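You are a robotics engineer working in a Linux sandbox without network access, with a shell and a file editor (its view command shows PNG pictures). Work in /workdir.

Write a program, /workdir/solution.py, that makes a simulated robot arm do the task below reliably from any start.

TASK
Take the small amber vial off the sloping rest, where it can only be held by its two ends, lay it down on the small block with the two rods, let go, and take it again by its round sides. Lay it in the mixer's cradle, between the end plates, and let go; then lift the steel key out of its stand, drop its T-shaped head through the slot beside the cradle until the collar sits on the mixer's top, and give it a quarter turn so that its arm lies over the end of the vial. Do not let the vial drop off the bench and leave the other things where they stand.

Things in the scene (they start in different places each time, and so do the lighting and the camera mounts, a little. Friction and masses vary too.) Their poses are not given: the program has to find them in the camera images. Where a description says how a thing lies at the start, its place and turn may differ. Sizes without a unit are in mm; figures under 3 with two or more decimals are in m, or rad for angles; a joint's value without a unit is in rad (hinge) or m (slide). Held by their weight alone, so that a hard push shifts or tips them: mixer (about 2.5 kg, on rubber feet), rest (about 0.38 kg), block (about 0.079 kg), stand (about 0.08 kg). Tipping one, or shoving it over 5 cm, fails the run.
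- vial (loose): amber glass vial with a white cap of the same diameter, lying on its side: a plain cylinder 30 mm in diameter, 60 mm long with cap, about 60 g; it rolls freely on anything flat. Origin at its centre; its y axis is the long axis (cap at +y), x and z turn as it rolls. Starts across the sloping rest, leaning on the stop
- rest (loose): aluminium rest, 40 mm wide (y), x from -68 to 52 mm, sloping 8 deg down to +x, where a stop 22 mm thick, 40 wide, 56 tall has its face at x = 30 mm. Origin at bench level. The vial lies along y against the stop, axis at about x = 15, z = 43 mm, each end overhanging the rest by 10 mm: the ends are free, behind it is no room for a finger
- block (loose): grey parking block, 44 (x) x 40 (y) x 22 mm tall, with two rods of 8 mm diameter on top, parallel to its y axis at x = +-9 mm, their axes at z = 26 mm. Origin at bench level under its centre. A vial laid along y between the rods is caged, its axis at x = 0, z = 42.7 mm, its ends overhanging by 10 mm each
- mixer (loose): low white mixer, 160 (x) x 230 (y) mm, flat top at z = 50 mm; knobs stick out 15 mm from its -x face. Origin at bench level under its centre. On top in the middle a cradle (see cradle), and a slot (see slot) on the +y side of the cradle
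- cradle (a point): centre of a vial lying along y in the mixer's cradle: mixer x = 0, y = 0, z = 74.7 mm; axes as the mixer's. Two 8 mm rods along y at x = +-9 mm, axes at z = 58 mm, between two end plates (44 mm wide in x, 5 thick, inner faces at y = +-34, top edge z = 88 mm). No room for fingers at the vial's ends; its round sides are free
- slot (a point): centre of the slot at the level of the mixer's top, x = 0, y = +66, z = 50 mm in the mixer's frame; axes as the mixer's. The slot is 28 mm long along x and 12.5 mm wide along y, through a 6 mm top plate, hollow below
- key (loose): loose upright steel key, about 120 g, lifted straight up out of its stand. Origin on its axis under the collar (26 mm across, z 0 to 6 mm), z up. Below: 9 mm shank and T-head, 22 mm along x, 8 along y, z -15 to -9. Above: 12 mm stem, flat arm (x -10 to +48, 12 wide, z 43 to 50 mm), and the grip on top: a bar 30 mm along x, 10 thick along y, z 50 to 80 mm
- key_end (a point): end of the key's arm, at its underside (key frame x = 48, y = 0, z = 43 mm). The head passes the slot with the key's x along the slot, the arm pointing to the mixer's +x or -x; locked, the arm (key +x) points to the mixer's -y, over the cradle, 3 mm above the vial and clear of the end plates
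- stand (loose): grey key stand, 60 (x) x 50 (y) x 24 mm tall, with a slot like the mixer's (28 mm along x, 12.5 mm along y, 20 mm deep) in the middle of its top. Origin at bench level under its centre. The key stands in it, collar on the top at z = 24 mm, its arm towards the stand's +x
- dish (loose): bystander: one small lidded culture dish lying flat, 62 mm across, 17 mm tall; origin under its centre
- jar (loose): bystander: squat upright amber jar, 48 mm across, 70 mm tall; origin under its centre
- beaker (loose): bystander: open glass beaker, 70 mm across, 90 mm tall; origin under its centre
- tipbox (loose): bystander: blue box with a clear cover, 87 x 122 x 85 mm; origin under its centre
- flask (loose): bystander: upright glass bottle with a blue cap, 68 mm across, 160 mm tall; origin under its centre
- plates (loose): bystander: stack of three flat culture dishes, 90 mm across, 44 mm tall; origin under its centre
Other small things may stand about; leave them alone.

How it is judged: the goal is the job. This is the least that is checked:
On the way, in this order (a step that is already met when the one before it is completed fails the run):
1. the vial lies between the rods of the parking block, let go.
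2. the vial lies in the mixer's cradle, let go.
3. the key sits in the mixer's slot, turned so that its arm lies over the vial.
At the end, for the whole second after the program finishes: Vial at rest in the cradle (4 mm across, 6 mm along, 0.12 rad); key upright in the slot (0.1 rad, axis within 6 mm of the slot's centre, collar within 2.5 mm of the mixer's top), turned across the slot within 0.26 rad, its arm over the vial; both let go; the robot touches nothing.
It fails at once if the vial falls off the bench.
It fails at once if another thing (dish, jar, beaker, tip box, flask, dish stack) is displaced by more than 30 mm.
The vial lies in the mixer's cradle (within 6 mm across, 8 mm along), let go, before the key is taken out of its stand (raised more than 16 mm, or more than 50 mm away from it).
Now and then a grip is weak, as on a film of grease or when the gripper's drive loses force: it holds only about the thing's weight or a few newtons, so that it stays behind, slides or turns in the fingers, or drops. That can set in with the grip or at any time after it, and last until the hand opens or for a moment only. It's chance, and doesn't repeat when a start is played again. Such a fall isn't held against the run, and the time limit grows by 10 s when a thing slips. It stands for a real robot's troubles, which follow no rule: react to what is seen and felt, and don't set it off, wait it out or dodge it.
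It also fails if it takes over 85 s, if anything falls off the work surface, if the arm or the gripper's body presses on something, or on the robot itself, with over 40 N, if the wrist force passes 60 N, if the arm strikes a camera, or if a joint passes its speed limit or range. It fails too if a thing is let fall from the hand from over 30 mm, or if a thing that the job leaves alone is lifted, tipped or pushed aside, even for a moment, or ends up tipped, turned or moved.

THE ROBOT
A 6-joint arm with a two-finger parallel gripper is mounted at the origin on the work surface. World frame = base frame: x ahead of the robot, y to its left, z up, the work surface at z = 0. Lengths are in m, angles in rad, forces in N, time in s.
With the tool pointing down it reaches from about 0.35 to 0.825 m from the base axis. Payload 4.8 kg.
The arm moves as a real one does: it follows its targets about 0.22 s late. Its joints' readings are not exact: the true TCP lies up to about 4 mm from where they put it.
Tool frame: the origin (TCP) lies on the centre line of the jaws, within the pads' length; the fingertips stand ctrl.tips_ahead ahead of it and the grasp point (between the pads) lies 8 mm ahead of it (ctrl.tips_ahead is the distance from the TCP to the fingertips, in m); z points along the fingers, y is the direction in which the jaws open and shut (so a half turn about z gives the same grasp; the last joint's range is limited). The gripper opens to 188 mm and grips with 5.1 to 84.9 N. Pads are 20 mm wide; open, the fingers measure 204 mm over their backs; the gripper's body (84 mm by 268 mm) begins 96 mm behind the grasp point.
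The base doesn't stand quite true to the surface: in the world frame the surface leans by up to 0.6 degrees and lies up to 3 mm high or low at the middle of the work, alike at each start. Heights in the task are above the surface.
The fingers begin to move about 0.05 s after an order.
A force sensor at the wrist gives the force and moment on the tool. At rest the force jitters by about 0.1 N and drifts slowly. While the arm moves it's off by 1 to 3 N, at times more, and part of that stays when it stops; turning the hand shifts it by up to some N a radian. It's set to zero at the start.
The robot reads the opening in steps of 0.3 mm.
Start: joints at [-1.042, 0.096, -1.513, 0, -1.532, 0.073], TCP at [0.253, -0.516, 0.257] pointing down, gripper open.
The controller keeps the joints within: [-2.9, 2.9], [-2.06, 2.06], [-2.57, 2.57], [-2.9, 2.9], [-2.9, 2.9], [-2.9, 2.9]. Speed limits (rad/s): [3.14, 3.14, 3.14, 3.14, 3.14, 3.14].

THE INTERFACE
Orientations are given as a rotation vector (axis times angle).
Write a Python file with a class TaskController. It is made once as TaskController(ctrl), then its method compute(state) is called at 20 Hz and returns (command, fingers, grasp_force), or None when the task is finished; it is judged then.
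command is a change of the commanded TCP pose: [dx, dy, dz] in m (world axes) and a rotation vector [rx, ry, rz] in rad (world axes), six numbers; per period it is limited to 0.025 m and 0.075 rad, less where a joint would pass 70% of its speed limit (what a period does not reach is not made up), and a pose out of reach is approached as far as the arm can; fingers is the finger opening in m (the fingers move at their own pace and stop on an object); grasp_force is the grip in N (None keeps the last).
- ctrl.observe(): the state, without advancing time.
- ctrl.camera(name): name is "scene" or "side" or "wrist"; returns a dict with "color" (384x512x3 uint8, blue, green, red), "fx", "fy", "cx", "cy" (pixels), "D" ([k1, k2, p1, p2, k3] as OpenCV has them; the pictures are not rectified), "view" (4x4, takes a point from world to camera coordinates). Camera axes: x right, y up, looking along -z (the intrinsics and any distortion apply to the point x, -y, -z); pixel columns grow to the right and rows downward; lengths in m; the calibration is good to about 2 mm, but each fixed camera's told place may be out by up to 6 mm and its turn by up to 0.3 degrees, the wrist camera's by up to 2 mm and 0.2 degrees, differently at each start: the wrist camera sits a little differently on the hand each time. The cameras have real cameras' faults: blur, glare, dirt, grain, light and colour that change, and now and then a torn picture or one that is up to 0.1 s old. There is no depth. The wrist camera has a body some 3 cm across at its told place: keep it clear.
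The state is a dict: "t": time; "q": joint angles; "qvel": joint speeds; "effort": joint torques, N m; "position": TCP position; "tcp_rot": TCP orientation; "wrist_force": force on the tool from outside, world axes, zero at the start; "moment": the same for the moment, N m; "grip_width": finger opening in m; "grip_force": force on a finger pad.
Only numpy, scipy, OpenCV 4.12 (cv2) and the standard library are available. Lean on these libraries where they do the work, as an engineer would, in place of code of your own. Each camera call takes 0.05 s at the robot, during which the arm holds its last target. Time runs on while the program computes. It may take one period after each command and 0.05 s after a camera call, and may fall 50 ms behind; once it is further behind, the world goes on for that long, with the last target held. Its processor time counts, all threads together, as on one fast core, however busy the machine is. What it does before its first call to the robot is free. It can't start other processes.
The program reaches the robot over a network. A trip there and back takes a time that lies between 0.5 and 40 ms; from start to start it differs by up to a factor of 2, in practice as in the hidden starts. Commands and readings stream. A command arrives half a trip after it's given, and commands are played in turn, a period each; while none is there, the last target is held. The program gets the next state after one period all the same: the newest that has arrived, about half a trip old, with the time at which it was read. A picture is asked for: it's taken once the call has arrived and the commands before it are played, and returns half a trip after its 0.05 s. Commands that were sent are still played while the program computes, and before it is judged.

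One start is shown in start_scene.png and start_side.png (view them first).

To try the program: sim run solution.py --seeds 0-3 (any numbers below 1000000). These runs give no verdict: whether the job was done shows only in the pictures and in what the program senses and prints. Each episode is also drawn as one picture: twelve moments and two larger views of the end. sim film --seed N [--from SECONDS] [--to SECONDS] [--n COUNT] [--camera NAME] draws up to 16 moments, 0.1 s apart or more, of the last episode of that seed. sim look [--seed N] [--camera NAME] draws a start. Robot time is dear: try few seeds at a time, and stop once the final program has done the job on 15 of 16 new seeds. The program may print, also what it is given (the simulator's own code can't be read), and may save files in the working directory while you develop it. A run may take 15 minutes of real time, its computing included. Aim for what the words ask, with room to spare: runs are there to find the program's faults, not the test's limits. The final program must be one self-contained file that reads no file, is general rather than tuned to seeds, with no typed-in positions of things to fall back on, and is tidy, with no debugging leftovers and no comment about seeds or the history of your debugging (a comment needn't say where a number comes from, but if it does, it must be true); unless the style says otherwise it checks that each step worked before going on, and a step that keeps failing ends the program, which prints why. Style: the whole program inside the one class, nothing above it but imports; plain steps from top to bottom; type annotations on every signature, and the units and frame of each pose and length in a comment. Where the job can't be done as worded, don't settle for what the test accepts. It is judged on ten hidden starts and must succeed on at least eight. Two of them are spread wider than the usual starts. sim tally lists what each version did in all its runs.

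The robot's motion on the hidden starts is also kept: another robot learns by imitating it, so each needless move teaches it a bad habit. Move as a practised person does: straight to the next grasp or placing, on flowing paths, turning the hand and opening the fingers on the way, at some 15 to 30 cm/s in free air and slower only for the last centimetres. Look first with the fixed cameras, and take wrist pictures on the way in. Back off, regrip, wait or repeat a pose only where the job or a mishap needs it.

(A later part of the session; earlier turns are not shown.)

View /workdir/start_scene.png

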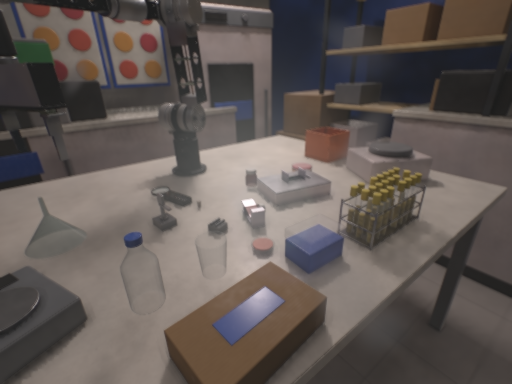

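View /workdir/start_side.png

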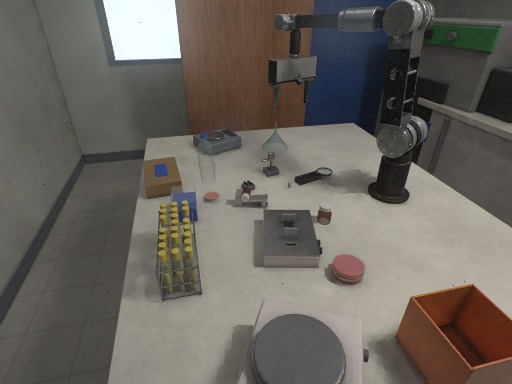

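```bash
cd /workdir; python3 dev/an.py 6 | tail -32; cp pics/a.png pics/b.png; python3 dev/an.py 8 | head -14;  cp pics/a.png pics/c.png; python3 dev/an.py 9 | sed -n 14,32p
```

View /workdir/pics/b.png

View /workdir/pics/c.png

View /workdir/pics/a.png

```text
5 7.53 vial (held) q 0.80 [-0.5  2.3 -0.4] [-0.1  0.   0. ] moved [ 0. -0.  0.] hand [ 564.3 -320.5  139.5]
5 7.53 vial (held) q 0.80 [-0.5  2.3 -0.5] [-0.1  0.   0. ] moved [0.9 0.1 6. ] hand [ 564.3 -320.5  139.5]
5 7.53 block  q 0.40 [ 561.5 -317.4   -0. ] [-171.3    0.     0. ] moved [-1.5  0.6 -0. ] hand [ 564.3 -320.5  139.5]
6 8.89 vial  q 0.65 [ 560.5 -318.2   41.9] [1.4 0.  0. ] moved [-1.5 -0.   0.6] hand [ 562.4 -319.9   41. ]
7 11.21 vial  q 0.72 [ 560.2 -322.9   42.2] [2.4 0.  0. ] moved [-0.3 -1.8  0.3] hand [ 561.  -320.8   91. ]
8 15.03 vial (held) q 0.47 [-0.3  2.6 -0.1] [-90.    0.2   0.1] moved [-2.4 -1.5  0. ] hand [555.5 164.8 146.8]
8 15.03 vial (held) q 0.64 [0.8 2.8 1.8] [-90.    0.2   2.3] moved [-0.2  0.1  1.9] hand [555.5 164.8 146.8]
8 15.03 mixer  q 0.53 [555.3 187.1  -0.9] [13.   0.2  0.3] moved [ 0.8  0.1 -0.9] hand [555.5 164.8 146.8]
9 15.64 vial (held) q 0.69 [0.9 2.8 1.8] [-90.    0.2   2.3] moved [0.  0.1 0. ] hand [560.  187.1 133. ]
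9 15.64 vial (held) q 0.69 [0.8 2.8 1.7] [-90.    0.2   1.9] moved [-0.4  1.7  5.9] hand [560.  187.1 133. ]
9 15.64 mixer  q 0.35 [553.3 194.4  -0.2] [-167.2   -0.1   -0. ] moved [-2.   1.3  0.7] hand [560.  187.1 133. ]
10 16.86 vial  q 0.60 [555.7 190.3  74.5] [13.4  0.   0. ] moved [ 0.4 -0.7  0. ] hand [556.1 200.   71.6]
11 19.02 stand  q 0.45 [ 618.8 -189.9   -2.8] [-2.9  0.   0. ] moved [-2.2 -0.4 -2.8] hand [ 622.3 -145.6  148.8]
12 19.64 stand  q 0.52 [ 619.  -188.6   -3.9] [-2.4  0.   0. ] moved [ 0.3  1.3 -1.1] hand [ 622.4 -192.7  139.2]
13 25.06 key (held) q 0.33 [ -3.5   1.3 -64.4] [-0.1  0.1  0. ] moved [-1.1 -1.4  0. ] hand [561.  135.3 192.1]
13 25.06 key (held) q 0.35 [ -4.1   0.8 -72. ] [-0.1  0.8  0. ] moved [ 0.9  0.5 -1.6] hand [561.  135.3 192.1]
13 25.06 mixer  q 0.54 [559.5 185.1  -0.5] [12.9  0.1 -0.2] moved [ 3.2  2.7 -0.4] hand [561.  135.3 192.1]
14 28.82 key (held) q 0.34 [ -3.3   3.2 -64.4] [-0.1  0.1  0. ] moved [-0.1  2.   0.1] hand [535.3 284.2 158.6]
14 28.82 key (held) q 0.28 [ 11.9   2.2 -81.8] [-0.1 -4.3  0. ] moved [ 0.5 -1.   0.6] hand [535.3 284.2 158.6]
14 28.82 mixer  q 0.56 [556.4 190.8  -0.9] [12.9  0.1 -0.1] moved [-0.1 -0.3 -0.4] hand [535.3 284.2 158.6]
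15 30.79 key (held) q 0.32 [ -4.    3.2 -64.4] [-0.1  0.1  0. ] moved [-0.7 -0.2 -0. ] hand [532.9 288.9 157.4]
15 30.79 key (held) q 0.27 [  3.9   2.2 -81.6] [-0.1  3.9 -0. ] moved [-0.1 -1.   0.4] hand [532.9 288.9 157.4]
15 30.79 mixer  q 0.58 [556.5 190.7  -1. ] [12.9  0.1 -0.1] moved [ 0.  -0.1 -0.1] hand [532.9 288.9 157.4]
16 32.76 key (held) q 0.33 [ -4.4   3.1 -64.4] [-0.1  0.1  0. ] moved [-0.4 -0.1 -0. ] hand [533.2 289.1 157.3]
16 32.76 key (held) q 0.25 [ 12.6   2.4 -77.2] [-0.1 -3.9  0. ] moved [ 0.2 -0.6 -0.8] hand [533.2 289.1 157.3]
16 32.76 mixer  q 0.56 [556.4 190.8  -0.8] [12.9  0.1 -0.1] moved [-0.   0.   0.2] hand [533.2 289.1 157.3]
17 34.73 key (held) q 0.33 [ -6.7   2.9 -64.4] [-0.1  0.1  0. ] moved [-2.3 -0.6  0. ] hand [533.7 289.4 157.5]
17 34.73 key (held) q 0.24 [ 11.6   2.1 -83.1] [-0.1 -4.4  0. ] moved [ 1.  -0.6 -0.6] hand [533.7 289.4 157.5]
17 34.73 mixer  q 0.56 [556.4 190.7  -0.9] [12.9  0.1 -0.1] moved [ 0.  -0.  -0.1] hand [533.7 289.4 157.5]
18 36.69 key (held) q 0.34 [ -7.2   2.9 -64.4] [-0.1  0.1  0. ] moved [-0.5 -0.1  0. ] hand [536.3 289.7 157.4]
18 36.69 key (held) q 0.23 [ 22.6   2.  -82.4] [ -0.1 -15.    0. ] moved [-0.6 -1.  -0.7] hand [536.3 289.7 157.4]
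18 36.69 mixer  q 0.57 [556.5 190.7  -0.9] [12.9  0.1 -0.1] moved [ 0.  0. -0.] hand [536.3 289.7 157.4]
2 3.74 rest  q 0.60 [582.7   7.2  -2.4] [-19.3   0.    0. ] moved [-1.3  0.7 -2.4] hand [578.1 -23.3 200.5]
2 3.74 vial  q 0.66 [596.6   2.5  40.3] [-20.1   0.    0. ] moved [-0.3  0.2 -0.4] hand [578.1 -23.3 200.5]
3 4.36 rest  q 0.61 [582.8   7.6  -2.3] [-19.7   0.    0. ] moved [0.1 0.4 0.1] hand [598.7   3.  138. ]
3 4.36 vial  q 0.70 [596.8   2.6  40.3] [-19.9   0.    0. ] moved [-0.2  0.1 -0.5] hand [598.7   3.  138. ]
4 6.28 vial (held) q 0.73 [-0.3  0.3 -0.3] [-0.  0. -0.] moved [ 0.1  0.3 -0. ] hand [588.3 -14.7 145.8]
4 6.28 vial (held) q 0.68 [-1.9  0.2 -4.9] [-0.  0. -0.] moved [ 2.6 -1.2  7.5] hand [588.3 -14.7 145.8]
4 6.28 block  q 0.31 [553.8 -69.3  -0. ] [-15.1   0.    0. ] moved [-0.2  1.7 -0. ] hand [588.3 -14.7 145.8]
5 6.89 vial (held) q 0.72 [-0.4  0.3 -0.3] [-0.  0. -0.] moved [-0.1  0.1 -0. ] hand [551.5 -74.5 136.8]
5 6.89 vial (held) q 0.67 [-1.2  0.2 -2.5] [-0.  0. -0.] moved [ 1.9 -0.6  6.9] hand [551.5 -74.5 136.8]
5 6.89 block  q 0.43 [555.3 -68.8  -0.1] [-15.5   0.    0. ] moved [-1.5  0.5 -0.1] hand [551.5 -74.5 136.8]
6 8.16 vial  q 0.68 [563.3 -71.3  41. ] [-15.3   0.    0. ] moved [-1.6  1.2 -0.8] hand [555.9 -69.8  41.1]
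7 9.38 vial  q 0.52 [555.2 -62.7  41.7] [-15.   0.   0.] moved [-2.1 -0.4  0.7] hand [564.1 -69.9 138.4]
8 9.84 vial  q 0.48 [548.4 -60.6  41.8] [-15.5   0.    0. ] moved [-0.8 -0.8  0.1] hand [554.  -63.1 137.4]
9 12.06 vial  q 0.53 [555.5 -62.3  42.2] [-15.   0.   0.] moved [ 1.1 -1.7  0.4] hand [548.4 -60.7  91.5]
8 14.62 vial (held) q 0.49 [-1.6  0.8 -1.6] [90.   0.  -4.7] moved [-0.  -0.5  1.8] hand [547.6 143.5 147.1]
8 14.62 mixer  q 0.66 [542.2 184.   -3.2] [-11.9  -0.1   0. ] moved [-0.8  1.5 -3.2] hand [547.6 143.5 147.1]
9 15.23 vial (held) q 0.50 [-1.1  0.7 -0.2] [90.1  0.  -0. ] moved [-0.1 -0.1  0.1] hand [541.  185.2 132.4]
9 15.23 vial (held) q 0.55 [-0.3  0.9  2. ] [90.1  0.   0.4] moved [ 0.3  0.4 -0.7] hand [541.  185.2 132.4]
9 15.23 mixer  q 0.36 [540.2 172.7  -3.6] [-11.6   0.1   0. ] moved [ 1.   0.7 -0.5] hand [541.  185.2 132.4]
10 15.70 vial (held) q 0.57 [-1.2  0.7 -0.2] [90.1  0.  -0. ] moved [0.  0.1 0. ] hand [538.3 169.3 122.6]
10 15.70 vial (held) q 0.60 [-0.2  1.1  2.6] [90.1  0.   2.6] moved [ 0.5  0.5 -0.2] hand [538.3 169.3 122.6]
10 15.70 mixer  q 0.54 [542.5 182.5  -2.9] [-11.9   0.   -0.1] moved [-0.7 -2.2  0.7] hand [538.3 169.3 122.6]
11 16.12 vial (held) q 0.51 [-1.1  0.7 -0.1] [90.1  0.  -0. ] moved [-0. -0.  0.] hand [541.3 181.4 125.8]
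11 16.12 vial (held) q 0.54 [-0.6  0.8  1.3] [90.1  0.  -0.3] moved [ 0.  -0.6  1.5] hand [541.3 181.4 125.8]
11 16.12 mixer  q 0.58 [542.6 183.6  -3.2] [-11.7  -0.    0. ] moved [ 0.2  1.1 -0.3] hand [541.3 181.4 125.8]
12 17.38 vial  q 0.48 [542.7 182.9  71.5] [-11.6   0.    0. ] moved [ 0.4 -0.3  1. ] hand [540.8 182.   69.6]
13 19.19 stand  q 0.35 [ 588.6 -147.6   -0.4] [-7.5  0.   0. ] moved [-3.9 -1.1 -0.4] hand [ 589.2 -100.9  147.2]
14 19.81 stand  q 0.29 [ 610.2 -148.    -1. ] [178.   0.   0.] moved [ 0.6 -0.4 -0.5] hand [ 595.6 -148.5  142.8]
15 23.48 stand  q 0.48 [ 588.9 -149.7   -2.3] [-7.2  0.   0. ] moved [-0.2  1.3 -1.3] hand [ 600.5 -173.7  134.3]
16 27.14 stand  q 0.52 [ 587.1 -147.2   -2.9] [-6.9  0.   0. ] moved [ 1.1 -0.5 -0.6] hand [ 587.6 -176.7  134.2]
17 29.10 stand  q 0.09 [ 564.9 -128.9   -2.8] [87.1  0.   0. ] moved [-1.1  0.3  0. ] hand [ 585.7 -173.4  134.1]
18 29.32 stand  q 0.06 [ 567.4 -125.9   -2.7] [157.8   0.    0. ] moved [-1.7  0.3  0.2] hand [ 585.5 -173.7  134.6]
19 29.52 stand  q 0.07 [ 567.2 -125.6   -2.8] [159.4   0.    0. ] moved [-1.9  0.6  0. ] hand [ 585.4 -173.7  134.7]
```

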